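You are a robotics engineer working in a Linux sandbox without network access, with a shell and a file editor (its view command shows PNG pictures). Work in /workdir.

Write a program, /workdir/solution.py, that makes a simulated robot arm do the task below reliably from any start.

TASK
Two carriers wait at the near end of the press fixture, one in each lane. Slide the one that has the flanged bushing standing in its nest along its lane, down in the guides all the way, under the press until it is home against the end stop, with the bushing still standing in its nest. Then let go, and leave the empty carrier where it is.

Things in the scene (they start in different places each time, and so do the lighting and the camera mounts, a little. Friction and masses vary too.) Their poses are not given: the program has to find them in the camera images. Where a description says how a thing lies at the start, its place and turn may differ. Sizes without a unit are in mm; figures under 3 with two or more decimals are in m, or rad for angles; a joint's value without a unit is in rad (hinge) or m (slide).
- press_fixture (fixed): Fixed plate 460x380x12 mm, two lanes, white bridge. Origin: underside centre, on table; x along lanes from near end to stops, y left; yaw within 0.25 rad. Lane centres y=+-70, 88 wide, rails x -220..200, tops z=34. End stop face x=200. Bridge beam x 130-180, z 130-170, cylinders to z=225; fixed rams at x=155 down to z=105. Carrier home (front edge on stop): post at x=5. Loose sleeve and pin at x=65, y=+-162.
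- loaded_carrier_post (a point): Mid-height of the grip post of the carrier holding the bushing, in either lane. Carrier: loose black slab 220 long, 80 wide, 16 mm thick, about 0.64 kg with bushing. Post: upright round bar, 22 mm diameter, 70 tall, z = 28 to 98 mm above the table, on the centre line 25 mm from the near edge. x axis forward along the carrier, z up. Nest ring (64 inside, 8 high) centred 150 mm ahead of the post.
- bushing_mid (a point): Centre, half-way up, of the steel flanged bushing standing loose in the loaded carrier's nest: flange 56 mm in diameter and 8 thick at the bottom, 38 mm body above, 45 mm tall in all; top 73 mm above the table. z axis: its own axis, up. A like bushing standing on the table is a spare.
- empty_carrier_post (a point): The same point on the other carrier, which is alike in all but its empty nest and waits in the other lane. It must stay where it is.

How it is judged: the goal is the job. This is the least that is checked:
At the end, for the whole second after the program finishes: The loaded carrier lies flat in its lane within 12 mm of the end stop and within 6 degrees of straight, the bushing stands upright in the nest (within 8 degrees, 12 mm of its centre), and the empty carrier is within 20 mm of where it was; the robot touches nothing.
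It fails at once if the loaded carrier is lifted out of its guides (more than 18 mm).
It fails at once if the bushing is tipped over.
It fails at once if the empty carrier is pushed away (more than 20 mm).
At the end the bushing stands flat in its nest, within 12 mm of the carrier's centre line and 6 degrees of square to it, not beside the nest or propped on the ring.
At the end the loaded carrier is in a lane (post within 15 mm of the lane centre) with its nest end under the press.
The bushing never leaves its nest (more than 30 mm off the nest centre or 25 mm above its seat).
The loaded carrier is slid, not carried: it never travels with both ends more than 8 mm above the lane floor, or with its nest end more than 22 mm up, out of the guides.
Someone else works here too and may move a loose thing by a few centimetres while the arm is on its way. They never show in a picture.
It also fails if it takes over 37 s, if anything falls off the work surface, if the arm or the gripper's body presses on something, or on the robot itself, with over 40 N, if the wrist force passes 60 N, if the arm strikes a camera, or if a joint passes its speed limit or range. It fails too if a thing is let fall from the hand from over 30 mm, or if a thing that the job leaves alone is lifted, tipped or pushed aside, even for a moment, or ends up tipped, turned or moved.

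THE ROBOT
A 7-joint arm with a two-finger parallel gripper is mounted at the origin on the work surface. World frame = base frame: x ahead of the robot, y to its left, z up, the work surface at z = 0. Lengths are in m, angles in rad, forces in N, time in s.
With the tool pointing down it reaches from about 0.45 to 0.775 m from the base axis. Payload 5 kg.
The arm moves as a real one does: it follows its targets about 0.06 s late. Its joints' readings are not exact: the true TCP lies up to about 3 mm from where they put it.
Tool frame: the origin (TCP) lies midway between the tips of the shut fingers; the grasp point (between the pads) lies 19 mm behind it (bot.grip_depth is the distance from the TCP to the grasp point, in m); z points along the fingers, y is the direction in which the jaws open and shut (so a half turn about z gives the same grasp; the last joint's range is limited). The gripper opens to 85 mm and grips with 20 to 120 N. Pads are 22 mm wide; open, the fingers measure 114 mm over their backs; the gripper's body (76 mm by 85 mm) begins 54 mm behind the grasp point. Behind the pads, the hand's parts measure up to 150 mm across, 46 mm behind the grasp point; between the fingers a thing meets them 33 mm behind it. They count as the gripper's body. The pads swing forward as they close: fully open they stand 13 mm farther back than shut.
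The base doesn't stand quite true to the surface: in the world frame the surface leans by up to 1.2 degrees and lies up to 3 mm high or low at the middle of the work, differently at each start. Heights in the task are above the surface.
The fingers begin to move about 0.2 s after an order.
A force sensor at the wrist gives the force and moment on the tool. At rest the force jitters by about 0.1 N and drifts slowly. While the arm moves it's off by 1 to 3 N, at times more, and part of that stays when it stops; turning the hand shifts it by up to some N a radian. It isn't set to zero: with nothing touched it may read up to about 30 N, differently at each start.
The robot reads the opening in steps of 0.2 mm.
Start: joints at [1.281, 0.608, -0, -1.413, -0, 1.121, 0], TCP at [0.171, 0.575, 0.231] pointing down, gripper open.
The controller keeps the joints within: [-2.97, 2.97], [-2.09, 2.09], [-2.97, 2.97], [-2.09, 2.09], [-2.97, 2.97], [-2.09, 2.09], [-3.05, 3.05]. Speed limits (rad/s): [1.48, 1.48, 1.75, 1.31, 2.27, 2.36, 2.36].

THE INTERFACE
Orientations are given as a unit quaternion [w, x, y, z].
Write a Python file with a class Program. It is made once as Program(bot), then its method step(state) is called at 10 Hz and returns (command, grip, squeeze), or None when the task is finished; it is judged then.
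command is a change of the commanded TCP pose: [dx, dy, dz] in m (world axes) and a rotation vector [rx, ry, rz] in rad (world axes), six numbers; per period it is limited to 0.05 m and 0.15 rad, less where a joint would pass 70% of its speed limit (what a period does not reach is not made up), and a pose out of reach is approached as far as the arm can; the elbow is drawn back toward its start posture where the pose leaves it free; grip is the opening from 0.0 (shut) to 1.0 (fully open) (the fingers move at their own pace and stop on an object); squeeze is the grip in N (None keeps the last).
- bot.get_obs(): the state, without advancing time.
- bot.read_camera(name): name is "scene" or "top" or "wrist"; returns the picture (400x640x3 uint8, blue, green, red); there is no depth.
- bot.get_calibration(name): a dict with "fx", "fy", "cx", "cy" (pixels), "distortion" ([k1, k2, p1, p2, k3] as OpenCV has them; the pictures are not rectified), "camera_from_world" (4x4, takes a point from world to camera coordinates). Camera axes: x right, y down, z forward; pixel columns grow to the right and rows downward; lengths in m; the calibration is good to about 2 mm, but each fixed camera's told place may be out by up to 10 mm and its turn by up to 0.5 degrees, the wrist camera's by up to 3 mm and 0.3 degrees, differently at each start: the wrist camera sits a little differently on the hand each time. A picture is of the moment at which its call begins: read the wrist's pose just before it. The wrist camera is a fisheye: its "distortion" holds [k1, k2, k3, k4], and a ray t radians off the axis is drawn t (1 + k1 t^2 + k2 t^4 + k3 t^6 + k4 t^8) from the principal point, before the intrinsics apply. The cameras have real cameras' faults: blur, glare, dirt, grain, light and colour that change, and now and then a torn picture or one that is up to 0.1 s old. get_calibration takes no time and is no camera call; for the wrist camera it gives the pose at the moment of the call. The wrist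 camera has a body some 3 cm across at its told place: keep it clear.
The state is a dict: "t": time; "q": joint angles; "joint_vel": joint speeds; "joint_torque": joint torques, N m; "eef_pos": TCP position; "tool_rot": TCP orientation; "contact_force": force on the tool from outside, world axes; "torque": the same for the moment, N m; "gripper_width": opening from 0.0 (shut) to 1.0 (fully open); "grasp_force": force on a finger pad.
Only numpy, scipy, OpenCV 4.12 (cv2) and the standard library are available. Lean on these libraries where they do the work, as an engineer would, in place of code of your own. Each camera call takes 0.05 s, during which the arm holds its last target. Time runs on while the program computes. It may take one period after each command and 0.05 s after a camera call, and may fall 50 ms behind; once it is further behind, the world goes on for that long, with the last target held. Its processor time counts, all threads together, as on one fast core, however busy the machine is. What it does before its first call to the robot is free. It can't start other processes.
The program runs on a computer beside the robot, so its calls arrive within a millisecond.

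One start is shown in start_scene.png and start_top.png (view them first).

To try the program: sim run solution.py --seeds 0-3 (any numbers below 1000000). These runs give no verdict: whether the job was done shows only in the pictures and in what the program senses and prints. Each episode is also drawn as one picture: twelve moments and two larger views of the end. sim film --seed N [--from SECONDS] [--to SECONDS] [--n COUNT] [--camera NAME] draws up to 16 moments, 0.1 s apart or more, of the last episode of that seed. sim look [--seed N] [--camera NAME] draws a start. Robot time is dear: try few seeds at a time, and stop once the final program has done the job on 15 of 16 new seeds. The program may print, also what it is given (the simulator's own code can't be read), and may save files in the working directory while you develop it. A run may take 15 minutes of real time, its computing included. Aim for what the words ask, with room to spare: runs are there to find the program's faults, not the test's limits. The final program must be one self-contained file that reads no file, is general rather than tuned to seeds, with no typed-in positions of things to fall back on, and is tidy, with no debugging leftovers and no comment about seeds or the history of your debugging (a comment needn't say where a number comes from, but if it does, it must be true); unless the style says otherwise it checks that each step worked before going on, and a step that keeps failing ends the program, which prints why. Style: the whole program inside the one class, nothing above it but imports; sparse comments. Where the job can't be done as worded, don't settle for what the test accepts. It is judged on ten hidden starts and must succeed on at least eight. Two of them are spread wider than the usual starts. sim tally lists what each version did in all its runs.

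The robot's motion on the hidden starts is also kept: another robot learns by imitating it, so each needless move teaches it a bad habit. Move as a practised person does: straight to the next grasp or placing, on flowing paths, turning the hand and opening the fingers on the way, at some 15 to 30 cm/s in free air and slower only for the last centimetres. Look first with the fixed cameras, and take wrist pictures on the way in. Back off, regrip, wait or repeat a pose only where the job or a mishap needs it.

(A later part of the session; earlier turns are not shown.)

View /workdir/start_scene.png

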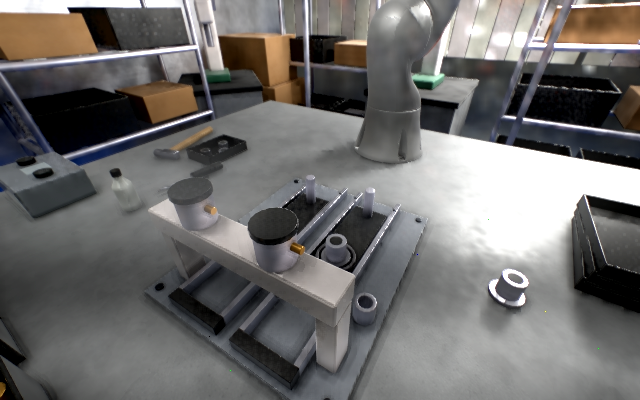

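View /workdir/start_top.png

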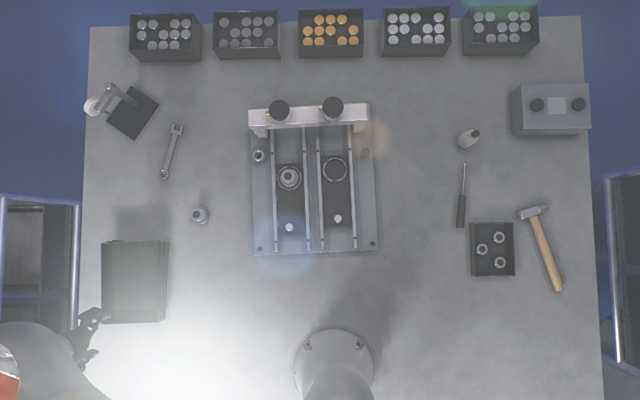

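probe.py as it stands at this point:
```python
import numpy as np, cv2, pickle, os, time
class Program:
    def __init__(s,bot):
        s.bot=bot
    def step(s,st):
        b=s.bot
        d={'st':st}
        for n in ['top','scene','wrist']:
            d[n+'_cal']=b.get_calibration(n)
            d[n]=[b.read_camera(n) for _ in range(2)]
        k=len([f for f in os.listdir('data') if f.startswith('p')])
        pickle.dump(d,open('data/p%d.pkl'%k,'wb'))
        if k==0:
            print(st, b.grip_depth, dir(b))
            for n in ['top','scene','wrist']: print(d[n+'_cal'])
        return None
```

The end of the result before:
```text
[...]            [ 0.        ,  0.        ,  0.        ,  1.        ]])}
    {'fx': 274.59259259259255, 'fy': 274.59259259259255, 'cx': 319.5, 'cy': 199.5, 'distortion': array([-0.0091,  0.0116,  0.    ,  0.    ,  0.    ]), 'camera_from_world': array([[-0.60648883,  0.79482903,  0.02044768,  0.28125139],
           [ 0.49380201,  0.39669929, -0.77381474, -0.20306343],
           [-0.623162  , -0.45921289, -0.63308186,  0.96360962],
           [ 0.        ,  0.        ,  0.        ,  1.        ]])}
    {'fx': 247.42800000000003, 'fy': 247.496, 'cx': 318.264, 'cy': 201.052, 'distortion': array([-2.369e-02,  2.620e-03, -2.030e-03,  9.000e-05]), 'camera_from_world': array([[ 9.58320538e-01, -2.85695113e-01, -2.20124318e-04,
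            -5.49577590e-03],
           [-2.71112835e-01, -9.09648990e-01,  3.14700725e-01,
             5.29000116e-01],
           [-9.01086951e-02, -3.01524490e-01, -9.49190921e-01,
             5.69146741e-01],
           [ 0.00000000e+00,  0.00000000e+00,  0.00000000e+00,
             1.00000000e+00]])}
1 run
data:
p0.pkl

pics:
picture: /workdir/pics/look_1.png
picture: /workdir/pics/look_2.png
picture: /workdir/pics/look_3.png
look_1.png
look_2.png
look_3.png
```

```bash
cd /workdir; sim run probe.py --seeds 1-11 | grep -c ran; python3 -c "
import pickle,cv2,numpy as np
D=[pickle.load(open('data/p%d.pkl'%k,'rb')) for k in range(12)]
for n in ['top','scene']:
  cv2.imwrite('pics/all_%s.png'%n,np.vstack([np.hstack([D[i*3+j][n][0] for j in range(3)]) for i in range(4)]))
cv2.imwrite('pics/w.png',D[0]['wrist'][0])
from scipy.spatial.transform import Rotation as R
np.set_printoptions(precision=4,suppress=True)
for d in D:
  print([np.linalg.inv(d[n+'_cal']['camera_from_world'])[:3,3] for n in ['top','scene']])
for d in D[:3]:
  T=np.eye(4);q=d['st']['tool_rot'];T[:3,:3]=R.from_quat(np.roll(q,-1)).as_matrix();T[:3,3]=d['st']['eef_pos']
  print(T,np.linalg.inv(d['wrist_cal']['camera_from_world']@T))
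"
```

View /workdir/pics/all_top.png

View /workdir/pics/all_scene.png

View /workdir/pics/w.png

```text
11
[array([ 0.4132, -0.0011,  1.2078]), array([0.8713, 0.2995, 0.4472])]
[array([0.4009, 0.0224, 1.2321]), array([0.8877, 0.3079, 0.4281])]
[array([0.3934, 0.0159, 1.2287]), array([0.8812, 0.2969, 0.4317])]
[array([0.4106, 0.0258, 1.2247]), array([0.8822, 0.2847, 0.3926])]
[array([0.4066, 0.0151, 1.229 ]), array([0.8919, 0.3247, 0.4253])]
[array([ 0.3748, -0.0067,  1.2082]), array([0.8605, 0.284 , 0.4091])]
[array([0.4028, 0.0141, 1.2129]), array([0.8796, 0.2875, 0.4293])]
[array([0.4452, 0.0058, 1.2222]), array([0.88  , 0.3005, 0.4315])]
[array([0.4328, 0.0317, 1.2226]), array([0.9095, 0.3067, 0.3959])]
[array([0.4219, 0.0335, 1.2301]), array([0.8817, 0.3166, 0.4043])]
[array([0.4463, 0.0017, 1.2365]), array([0.88  , 0.3098, 0.4231])]
[array([0.3876, 0.023 , 1.2318]), array([0.8619, 0.3247, 0.4216])]
[[ 0.2858  0.9583 -0.      0.1714]
 [ 0.9583 -0.2858  0.      0.575 ]
 [ 0.     -0.     -1.      0.2313]
 [ 0.      0.      0.      1.    ]] [[ 0.0001 -0.9492 -0.3147  0.0812]
 [ 1.      0.0001 -0.0002  0.0055]
 [ 0.0002 -0.3147  0.9492 -0.1424]
 [ 0.      0.      0.      1.    ]]
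[[ 0.2857  0.9583 -0.      0.1714]
 [ 0.9583 -0.2857 -0.      0.575 ]
 [-0.      0.     -1.      0.2313]
 [ 0.      0.      0.      1.    ]] [[ 0.     -0.9492 -0.3147  0.0812]
 [ 1.      0.0001 -0.0002  0.0055]
 [ 0.0002 -0.3147  0.9492 -0.1424]
 [ 0.      0.      0.      1.    ]]
[[ 0.2858  0.9583 -0.      0.1714]
 [ 0.9583 -0.2858 -0.      0.575 ]
 [-0.     -0.     -1.      0.2313]
 [ 0.      0.      0.      1.    ]] [[ 0.0001 -0.9492 -0.3147  0.0812]
 [ 1.      0.0001 -0.0002  0.0055]
 [ 0.0002 -0.3147  0.9492 -0.1424]
 [ 0.      0.      0.      1.    ]]
```

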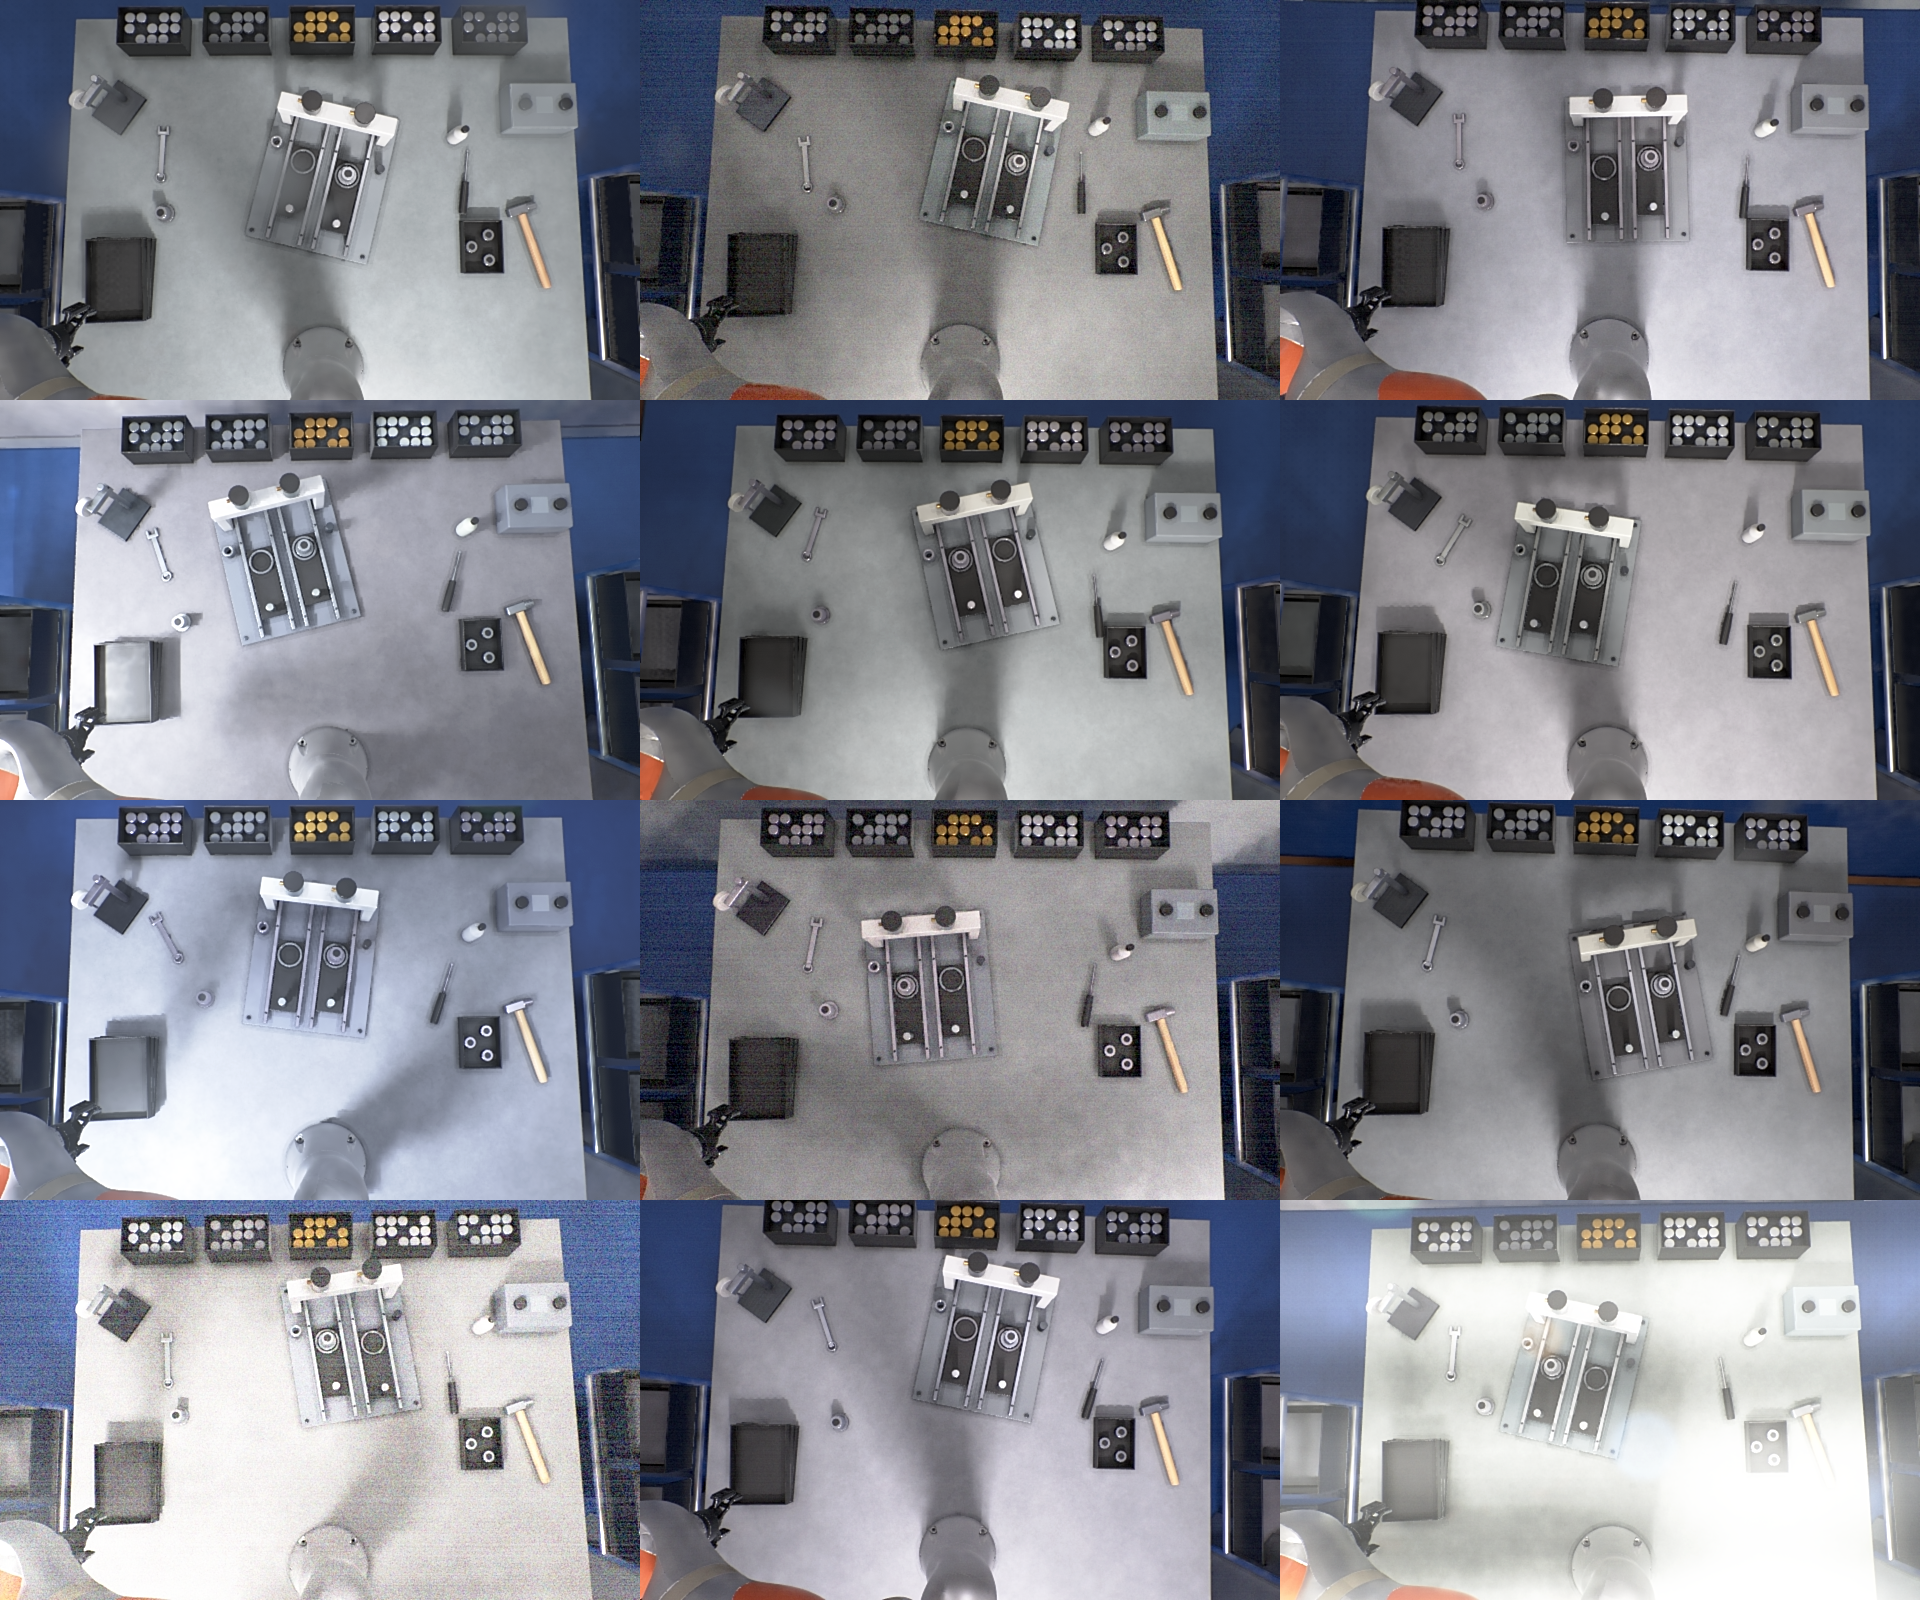

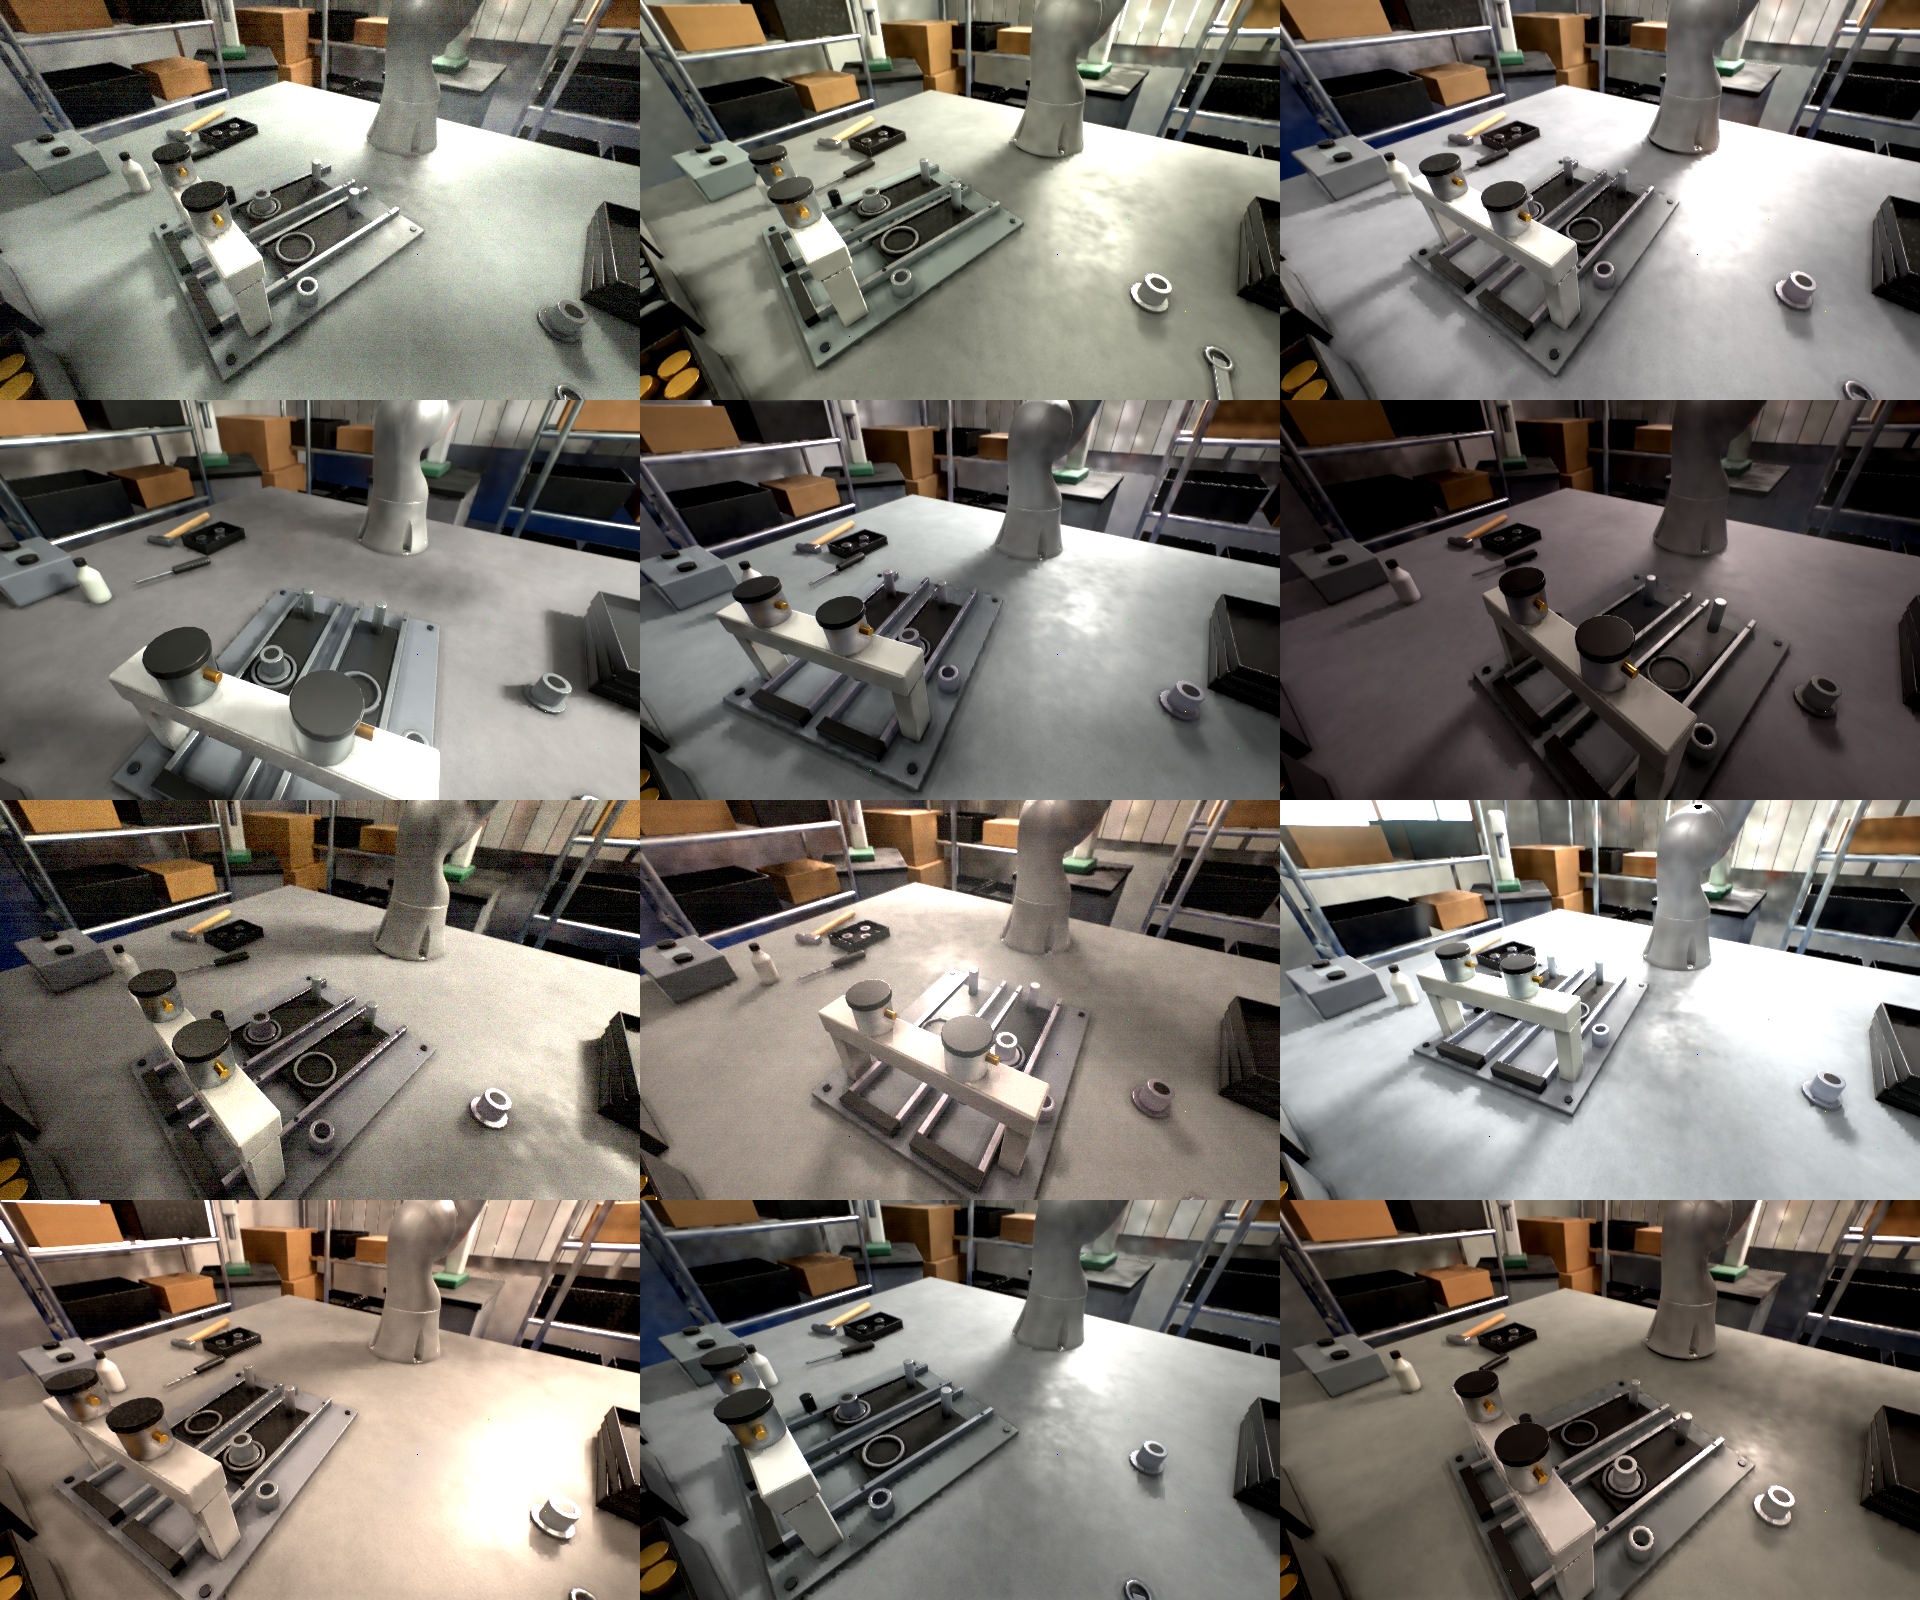

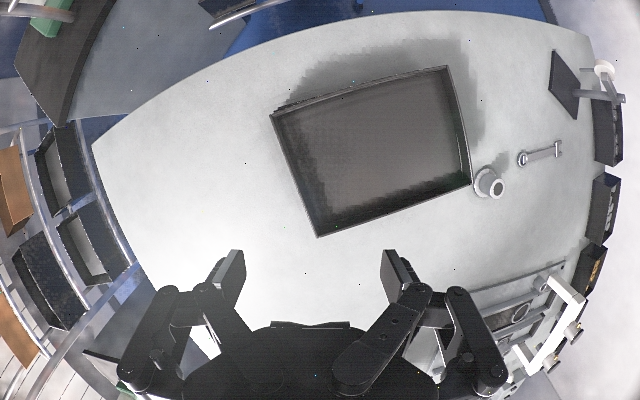

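```bash
cd /workdir; cat > rect.py <<'E'
import pickle,cv2,numpy as np
D=[pickle.load(open('data/p%d.pkl'%k,'rb')) for k in range(12)]
def proj(c,P):
    T=c['camera_from_world'];K=np.array([[c['fx'],0,c['cx']],[0,c['fy'],c['cy']],[0,0,1]])
    return cv2.projectPoints(P.reshape(-1,3)@T[:3,:3].T+T[:3,3],np.zeros(3),np.zeros(3),K,c['distortion'])[0].reshape(P.shape[:-1]+(2,))
X,Y=np.meshgrid(0.95-np.arange(640)*.001,0.35-np.arange(700)*.001,indexing='ij')
o=[]
for k in [2,3,6,9,10,11]:
    d=D[k];uv=proj(d['top_cal'],np.dstack([X,Y,X*0+.034])).astype('f4')
    im=cv2.remap(d['top'][0],uv,None,cv2.INTER_CUBIC)
    cv2.line(im,(0,500),(700,500),(0,0,255))
    o.append(im)
cv2.imwrite('pics/r.png',np.vstack([np.hstack(o[:3]),np.hstack(o[3:])]))
E
python3 rect.py
```

View /workdir/pics/r.png

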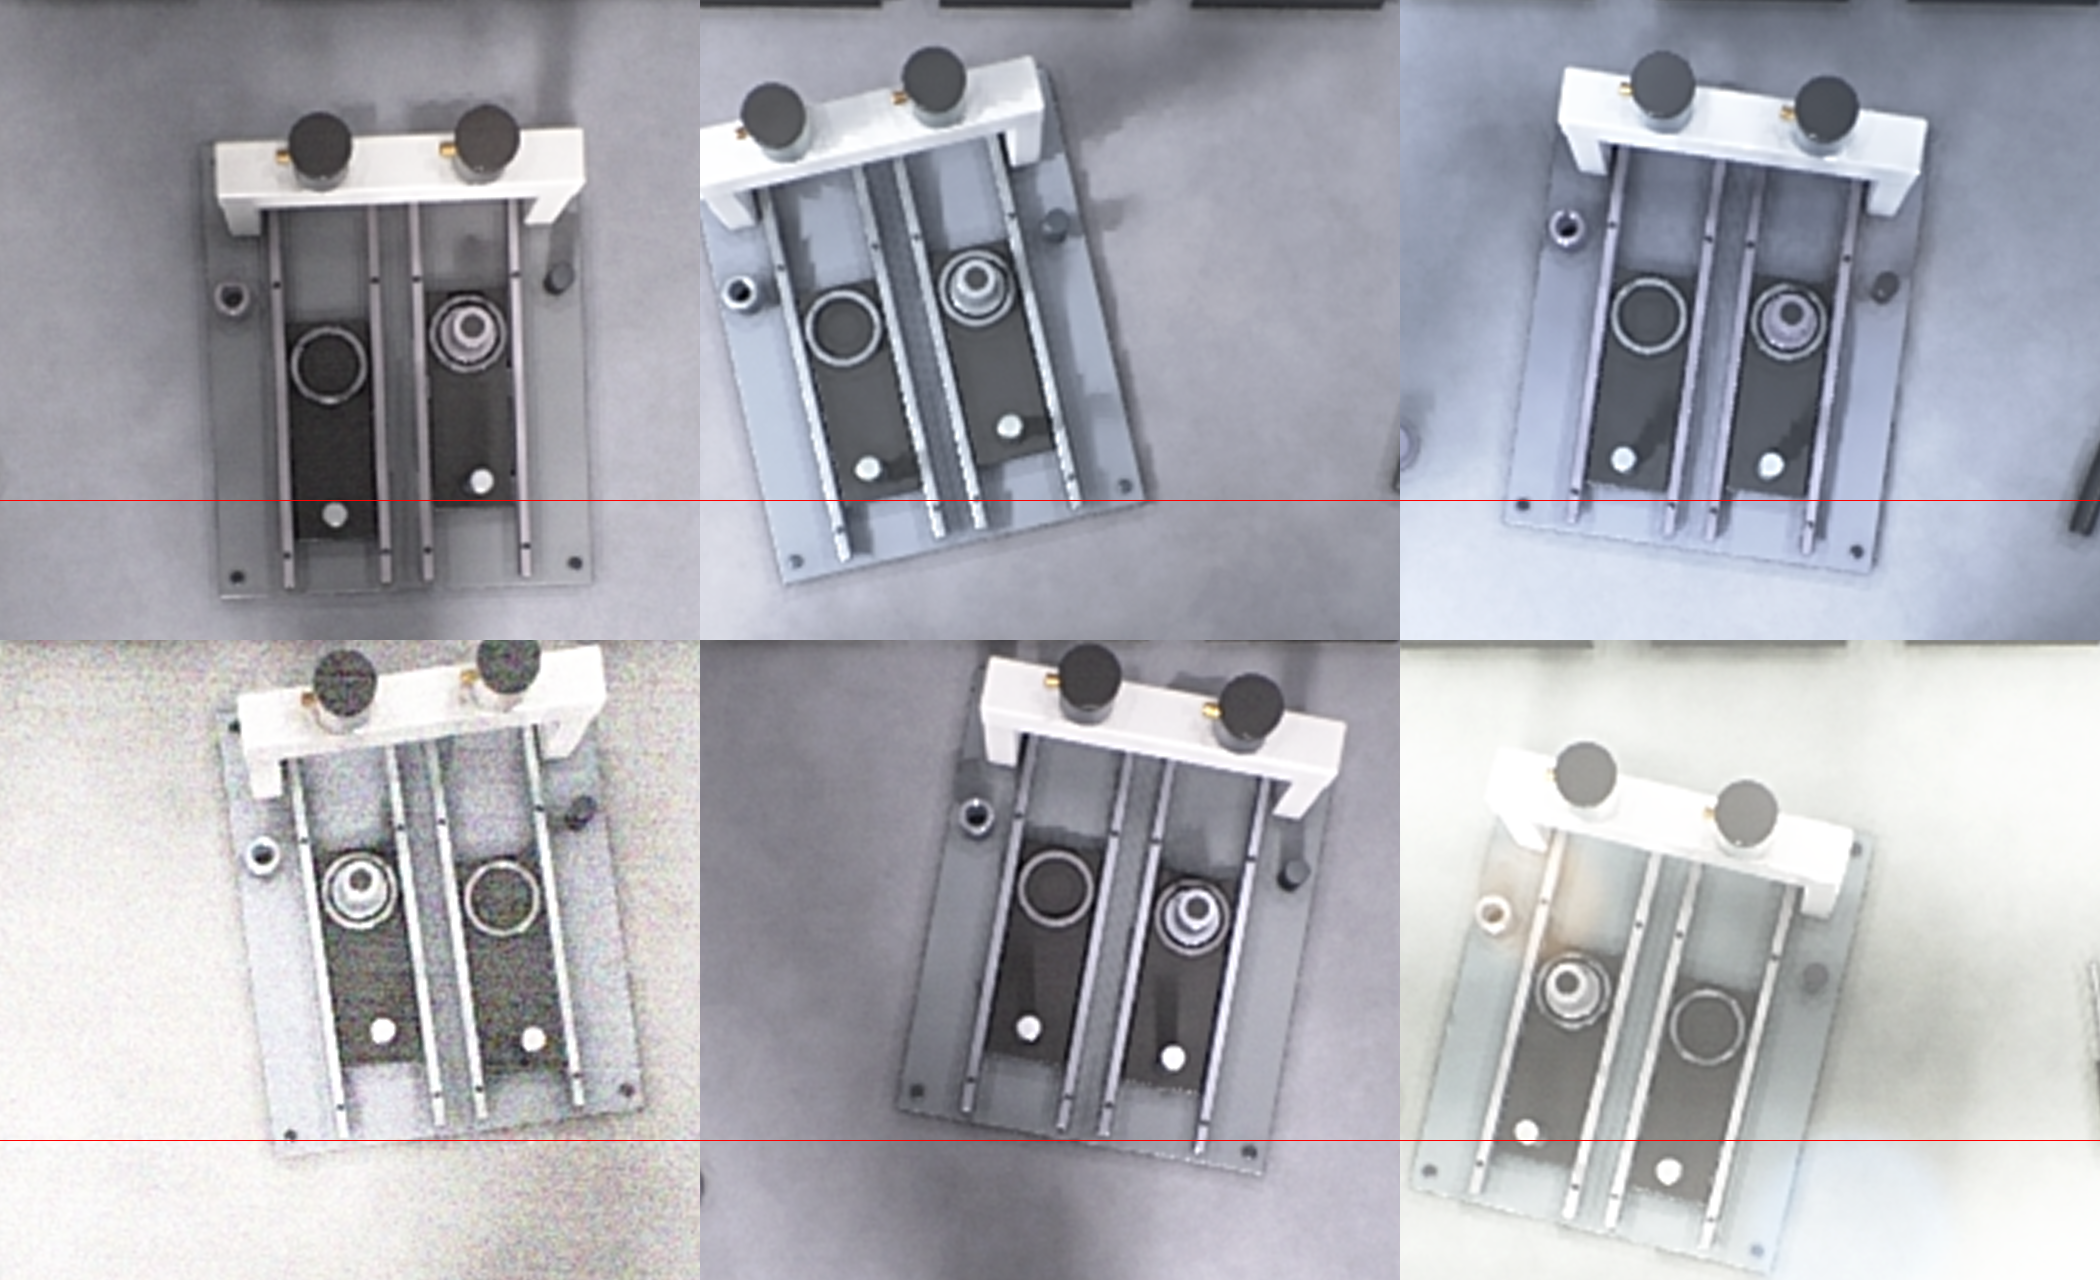

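```bash
cd /workdir; cat > top.py <<'E'
import numpy as np, cv2
from scipy.spatial.transform import Rotation
class Top:
    @staticmethod
    def project(cal, pts, fisheye=False):
        T = cal["camera_from_world"]
        c = pts @ T[:3, :3].T + T[:3, 3]
        K = np.array([[cal["fx"], 0, cal["cx"]], [0, cal["fy"], cal["cy"]], [0, 0, 1]])
        k=np.asarray(cal["distortion"])
        if fisheye:
            r=np.hypot(c[...,0],c[...,1])+1e-9; t=np.arctan2(r,c[...,2]); t2=t*t
            s=t*(1+t2*(k[0]+t2*(k[1]+t2*(k[2]+t2*k[3]))))/r
            return c[...,:2]*s[...,None]*[cal['fx'],cal['fy']]+[cal['cx'],cal['cy']]
        uv = cv2.projectPoints(c.reshape(-1, 3), np.zeros(3), np.zeros(3), K, k)[0]
        return uv.reshape(pts.shape[:-1] + (2,))
    def find_fixture(self, gray, cal):
        px=0.004
        X,Y=np.meshgrid(np.arange(0.15,1.1,px),np.arange(-0.55,0.55,px),indexing='ij')
        def layer(z):
            c=np.dstack([X,Y,np.full_like(X,z)])[::4,::4]
            uv=self.project(cal,np.ascontiguousarray(np.dstack([X,Y,np.full_like(X,z)]))).astype(np.float32)
            return cv2.remap(gray,uv,None,cv2.INTER_LINEAR,borderMode=cv2.BORDER_REPLICATE)
        def band(im,s):
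            d=im-cv2.GaussianBlur(im,(0,0),s)
            return d/np.sqrt(cv2.GaussianBlur(d*d,(0,0),12)+25)
        Z=[(0.034,2),(0.170,6),(0.225,6)]
        L=[band(layer(z),s) for z,s in Z]
        n=62
        U,V=np.meshgrid(np.arange(-n,n+1)*px,np.arange(-n,n+1)*px,indexing='ij')
        soft=lambda d:np.clip(0.5+d/px,0,1)
        best=[]
        for yaw in np.arange(-0.4,0.401,0.02):
            x=U*np.cos(yaw)+V*np.sin(yaw); y=np.abs(-U*np.sin(yaw)+V*np.cos(yaw))
            shapes=[soft(0.005-np.abs(np.abs(y-0.07)-0.049))*soft(0.16-np.abs(x+0.06)),
                    soft(0.025-np.abs(x-0.155))*soft(0.16-y),
                    -soft(0.027-np.hypot(x-0.155,y-0.07))]
            sc=0
            for im,sh,(z,s) in zip(L,shapes,Z):
                t=sh.astype(np.float32); t=t-cv2.GaussianBlur(t,(0,0),s)
                sc=sc+cv2.matchTemplate(im,t/np.abs(t).sum(),cv2.TM_CCORR)
            i,j=np.unravel_index(sc.argmax(),sc.shape)
            best.append((sc[i,j],X[i+n,j+n],Y[i+n,j+n],yaw))
        return max(best),best
if __name__=='__main__':
    import pickle,time
    for k in range(12):
        d=pickle.load(open('data/p%d.pkl'%k,'rb'))
        g=cv2.cvtColor(d['top'][0],cv2.COLOR_BGR2GRAY).astype('f4')
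        t=time.process_time();b,a=Top().find_fixture(g,d['top_cal']);print(k,np.round(b,3),round(min(a)[0],2),time.process_time()-t)
E
python3 top.py
```

```text
0 [ 2.347e+00  5.820e-01 -2.000e-03 -2.600e-01] 0.41 0.3522342569999999
1 [ 2.433  0.63  -0.094 -0.2  ] 0.44 0.328849336
2 [ 2.557  0.582 -0.05   0.04 ] 0.49 0.3339636380000002
3 [2.656 0.63  0.138 0.22 ] 0.58 0.332313144
4 [ 2.59   0.614 -0.046  0.22 ] 0.43 0.33421090899999983
5 [ 2.541  0.55   0.13  -0.14 ] 0.51 0.33031595000000014
6 [ 2.434  0.618  0.034 -0.14 ] 0.48 0.3263765099999998
7 [2.533 0.546 0.098 0.1  ] 0.48 0.334353519
8 [ 2.557  0.518 -0.126  0.2  ] 0.37 0.33432284299999937
9 [ 2.417  0.682 -0.082  0.14 ] 0.56 0.3289630990000001
10 [ 2.516  0.666 -0.07  -0.18 ] 0.46 0.32668554999999966
11 [ 2.778  0.582  0.11  -0.24 ] 0.63 0.3270376179999994
```

```bash
cd /workdir; cat > probe2.py <<'E'
import numpy as np, cv2, pickle, os
from scipy.spatial.transform import Rotation
E
sed -n '/^class Top/,/return max(best)/p' top.py >> probe2.py; cat >> probe2.py <<'E'
class Program(Top):
    def __init__(s,bot):
        s.bot=bot; s.log=[]; s.g=s.run()
    def step(s,st):
        s.st=st
        return next(s.g,None)
    def run(s):
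        b=s.bot
        cal=b.get_calibration('top'); im=b.read_camera('top'); g=cv2.cvtColor(im,cv2.COLOR_BGR2GRAY).astype('f4')
        (sc,x,y,yaw),_=s.find_fixture(g,cal)
        R=Rotation.from_euler('z',yaw).as_matrix(); o=np.array([x,y,0])
        a=np.linspace(0,2*np.pi,24,endpoint=False); C=np.c_[np.cos(a),np.sin(a),0*a]
        def val(P):
            uv=s.project(cal,P@R.T+o).astype('f4'); return cv2.remap(g,uv,None,cv2.INTER_LINEAR).mean(-1)
        res=[]
        for ly in (.07,-.07):
            xs=np.arange(-.22,0,.002); B=np.c_[xs,xs*0+ly,xs*0][:,None]
            sc=val(B+C*.005+[0,0,.098])-val(B+C*.018+[0,0,.098])+2*val(B+C*.035+[.15,0,.036])-val(B+C*.042+[.15,0,.036])-val(B+C*.029+[.15,0,.036])
            i=sc.argmax(); res.append((val(B+C*.02+[.15,0,.04])[i],xs[i],ly))
        print(res,b.get_obs()['t'])
        _,px,py=max(res); goal=R@[px,py,0.11]+o
        p=s.st['eef_pos'].copy(); p0=p.copy(); Rc=Rotation.from_quat(np.roll(s.st['tool_rot'],-1)); R0=Rc
        Rg=Rotation.from_euler('z',yaw)*Rotation.from_euler('x',np.pi)
        dr=(Rg*R0.inv()).as_rotvec()
        pol=lambda p:np.array([np.hypot(*p[:2]),np.arctan2(p[1],p[0])])
        N=36
        sm=lambda u:(lambda u:u*u*(3-2*u))(np.clip(u,0,1))
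        for k in range(1,N+9):
            r,an=pol(p0)+(pol(goal)-pol(p0))*sm(k/(N-4)); z=p0[2]+(goal[2]-p0[2])*sm((k-22)/(N+4-22))
            n=np.array([r*np.cos(an),r*np.sin(an),z]); Rn=Rotation.from_rotvec(dr*sm(k/(N-6)))*R0
            e={'st':s.st,'cmd':p.copy()}
            if k>12 and k%2==0:
                e['cal']=b.get_calibration('wrist'); e['im']=b.read_camera('wrist'); e['after']=b.get_obs()
            s.log.append(e)
            yield np.r_[n-p,(Rn*Rc.inv()).as_rotvec()],0.7,None
            p=n;Rc=Rn
        k=len([f for f in os.listdir('data') if f.startswith('h')])
        pickle.dump({'log':s.log,'fix':(x,y,yaw),'post':(px,py),'top':im,'cal':cal},open('data/h%d.pkl'%k,'wb'))
E
sim run probe2.py --seeds 7-10; python3 -c "
import pickle,cv2,numpy as np
np.set_printoptions(precision=4,suppress=True,linewidth=200)
o=[]
for k in range(4):
  d=pickle.load(open('data/h%d.pkl'%k,'rb'));F=[e['im'] for e in d['log'] if 'im' in e]
  o.append(np.hstack([F[5],F[9],F[-1]]))
  if k==0:
    for e in d['log']: s=e['st'];print(round(s['t'],2),e['cmd'],s['eef_pos']-e['cmd'],s['contact_force'].round(1),s['joint_vel'][0].round(2),s['q'][3].round(2),round(s['gripper_width'],2))
cv2.imwrite('pics/w.png',np.vstack(o))
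"
```

View /workdir/pics/w.png

```text
seed 7: ran (6.71 s, 0.16 s of it while the program computed)
  peaks (forces smoothed over 0.04 s; joint_speed as a share of its limit): {'wrist_N': 6.96, 'joint_speed': 0.25}
  printed:
    [(np.float32(44.262737), np.float64(-0.13799999999999993), 0.07), (np.float32(129.76152), np.float64(-0.11799999999999991), -0.07)] 0.2083
seed 8: ran (6.7 s, 0.15 s of it while the program computed)
  peaks (forces smoothed over 0.04 s; joint_speed as a share of its limit): {'wrist_N': 11.19, 'joint_speed': 0.46}
  printed:
    [(np.float32(61.92159), np.float64(-0.14599999999999994), 0.07), (np.float32(154.48145), np.float64(-0.12999999999999992), -0.07)] 0.2
seed 9: ran (6.69 s, 0.14 s of it while the program computed)
  peaks (forces smoothed over 0.04 s; joint_speed as a share of its limit): {'wrist_N': 8.94, 'joint_speed': 0.36}
  printed:
    [(np.float32(205.09676), np.float64(-0.12199999999999991), 0.07), (np.float32(106.33468), np.float64(-0.14999999999999994), -0.07)] 0.1917
seed 10: ran (6.7 s, 0.15 s of it while the program computed)
  peaks (forces smoothed over 0.04 s; joint_speed as a share of its limit): {'wrist_N': 9.93, 'joint_speed': 0.39}
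  printed:
    [(np.float32(70.805664), np.float64(-0.12599999999999992), 0.07), (np.float32(184.83394), np.float64(-0.12999999999999992), -0.07)] 0.2
seed 7 drawn, picture: /workdir/pics/film_16_7.png
seed 8 drawn, picture: /workdir/pics/film_16_8.png
seed 9 drawn, picture: /workdir/pics/film_16_9.png
seed 10 drawn, picture: /workdir/pics/film_16_10.png
4 run
0.0 [0.1715 0.575  0.2313] [0. 0. 0.] [ 2.5 -8.3  0.9] 0.0 -1.41 1.0
0.31 [0.1731 0.574  0.2313] [-0.0008  0.0005 -0.    ] [ 2.4 -8.5  1.1] -0.02 -1.41 1.0
0.41 [0.178  0.571  0.2313] [-0.0024  0.0014 -0.    ] [ 2.6 -8.1  0.8] -0.07 -1.42 1.0
0.51 [0.1857 0.5661 0.2313] [-0.0037  0.0023 -0.    ] [ 2.  -8.1  1.1] -0.11 -1.42 0.86
0.61 [0.196  0.5593 0.2313] [-0.0048  0.0032 -0.    ] [ 1.5 -8.1 -0. ] -0.15 -1.43 0.71
0.71 [0.2086 0.5507 0.2313] [-0.0058  0.0041 -0.    ] [ 1.9 -7.8  1.1] -0.18 -1.45 0.7
0.81 [0.2229 0.5401 0.2313] [-0.0066  0.0049 -0.    ] [ 2.  -8.2  0.5] -0.21 -1.46 0.7
0.91 [0.2387 0.5277 0.2313] [-0.0073  0.0058  0.    ] [ 2.2 -7.8  0.1] -0.24 -1.48 0.7
1.01 [0.2555 0.5134 0.2313] [-0.0077  0.0067  0.    ] [ 1.9 -9.6  0.9] -0.27 -1.5 0.7
1.11 [0.273  0.4973 0.2313] [-0.0079  0.0075  0.    ] [ 2.6 -7.8  0.4] -0.29 -1.52 0.7
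1.21 [0.2907 0.4794 0.2313] [-0.008   0.0083  0.    ] [ 3.9 -8.5  0.4] -0.31 -1.54 0.7
1.31 [0.3083 0.4599 0.2313] [-0.0079  0.0091  0.    ] [ 1.8 -8.2  1.8] -0.32 -1.56 0.7
1.41 [0.3254 0.4388 0.2313] [-0.0077  0.0097  0.    ] [ 2.9 -8.4 -0.5] -0.34 -1.59 0.7
1.51 [0.3418 0.4165 0.2313] [-0.0073  0.0104  0.    ] [ 3.3 -7.4  1.7] -0.35 -1.61 0.7
1.66 [0.3571 0.393  0.2313] [-0.0071  0.0111 -0.    ] [-0.4 -7.3  1.7] -0.34 -1.63 0.7
1.76 [0.3711 0.3687 0.2313] [-0.0063  0.0113 -0.    ] [  3.8 -10.5   1.9] -0.36 -1.66 0.7
1.91 [0.3837 0.3438 0.2313] [-0.0058  0.0118 -0.    ] [ 3.  -6.4 -0.4] -0.35 -1.68 0.7
2.01 [0.3947 0.3186 0.2313] [-0.0049  0.0117  0.    ] [ 4.4 -9.2  0.6] -0.36 -1.71 0.7
2.16 [0.4041 0.2934 0.2313] [-0.0043  0.0119  0.    ] [ 2.6 -7.1 -0.6] -0.34 -1.73 0.7
2.26 [0.4118 0.2684 0.2313] [-0.0034  0.0115  0.    ] [ 1.7 -7.9  0.5] -0.36 -1.76 0.7
2.41 [0.418  0.2441 0.2313] [-0.0027  0.0114  0.    ] [ 2.4 -4.8  0.6] -0.33 -1.78 0.7
2.51 [0.4226 0.2206 0.2313] [-0.0019  0.0108  0.    ] [ 3.2 -8.7  0.5] -0.34 -1.8 0.7
2.66 [0.4258 0.1982 0.2313] [-0.0014  0.0105  0.    ] [ 1.4 -7.4  1.3] -0.31 -1.82 0.7
2.76 [0.4279 0.1771 0.2302] [-0.0008  0.0097  0.0005] [ 3.9 -9.4  0.5] -0.31 -1.84 0.7
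2.91 [0.4288 0.1576 0.2272] [-0.0003  0.0091  0.0015] [ 1.6 -7.3  0.3] -0.3 -1.86 0.7
3.01 [0.4289 0.1399 0.2223] [0.0001 0.0081 0.0023] [ 2.5 -9.8  0.9] -0.27 -1.88 0.7
3.16 [0.4284 0.124  0.216 ] [0.0004 0.0074 0.003 ] [ 2.7 -8.1  0.7] -0.23 -1.91 0.7
3.26 [0.4275 0.1103 0.2084] [0.0005 0.0063 0.0035] [  2.8 -10.3   0.8] -0.29 -1.93 0.7
3.41 [0.4264 0.0987 0.1999] [0.0007 0.0054 0.004 ] [ 1.9 -7.9  2.2] -0.18 -1.94 0.7
3.51 [0.4252 0.0895 0.1905] [0.0006 0.0042 0.0043] [ 2.3 -8.9  1.3] -0.17 -1.96 0.7
3.66 [0.4243 0.0827 0.1807] [0.0006 0.0032 0.0046] [ 2.3 -8.   1.2] -0.23 -1.98 0.7
3.76 [0.4236 0.0786 0.1707] [0.0004 0.0019 0.0046] [ 1.9 -9.   1.4] -0.21 -1.99 0.7
3.91 [0.4234 0.0772 0.1606] [0.0002 0.0006 0.0046] [ 1.8 -9.6  2.2] -0.15 -2.0 0.7
4.01 [0.4234 0.0772 0.1508] [ 0.0001 -0.      0.0045] [ 2.7 -8.7  0.9] -0.13 -2.01 0.7
4.16 [0.4234 0.0772 0.1415] [0.0001 0.     0.0043] [ 1.6 -9.9  2. ] -0.05 -2.01 0.7
4.26 [0.4234 0.0772 0.1329] [0.     0.     0.0039] [ 2.2 -8.7  0.4] -0.05 -2.02 0.7
4.41 [0.4234 0.0772 0.1253] [0.0001 0.     0.0034] [ 2.6 -9.1  1.4] -0.11 -2.02 0.7
4.51 [0.4234 0.0772 0.119 ] [ 0.     -0.      0.0029] [ 2.2 -8.5  0.6] -0.11 -2.03 0.7
4.66 [0.4234 0.0772 0.1142] [ 0.     -0.      0.0022] [ 2.2 -8.5  0.8] -0.09 -2.03 0.7
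4.76 [0.4234 0.0772 0.1111] [-0.      0.      0.0014] [ 2.  -8.9  1.1] -0.08 -2.03 0.7
4.91 [0.4234 0.0772 0.11  ] [-0.      0.      0.0005] [ 2.2 -9.   1.4] -0.06 -2.03 0.7
5.01 [0.4234 0.0772 0.11  ] [-0.  0. -0.] [ 2.2 -8.9  1.3] -0.06 -2.03 0.7
5.16 [0.4234 0.0772 0.11  ] [ 0. -0.  0.] [ 2.4 -8.9  1.2] 0.0 -2.03 0.7
5.26 [0.4234 0.0772 0.11  ] [0. 0. 0.] [ 2.3 -8.9  1.5] 0.0 -2.03 0.7
```

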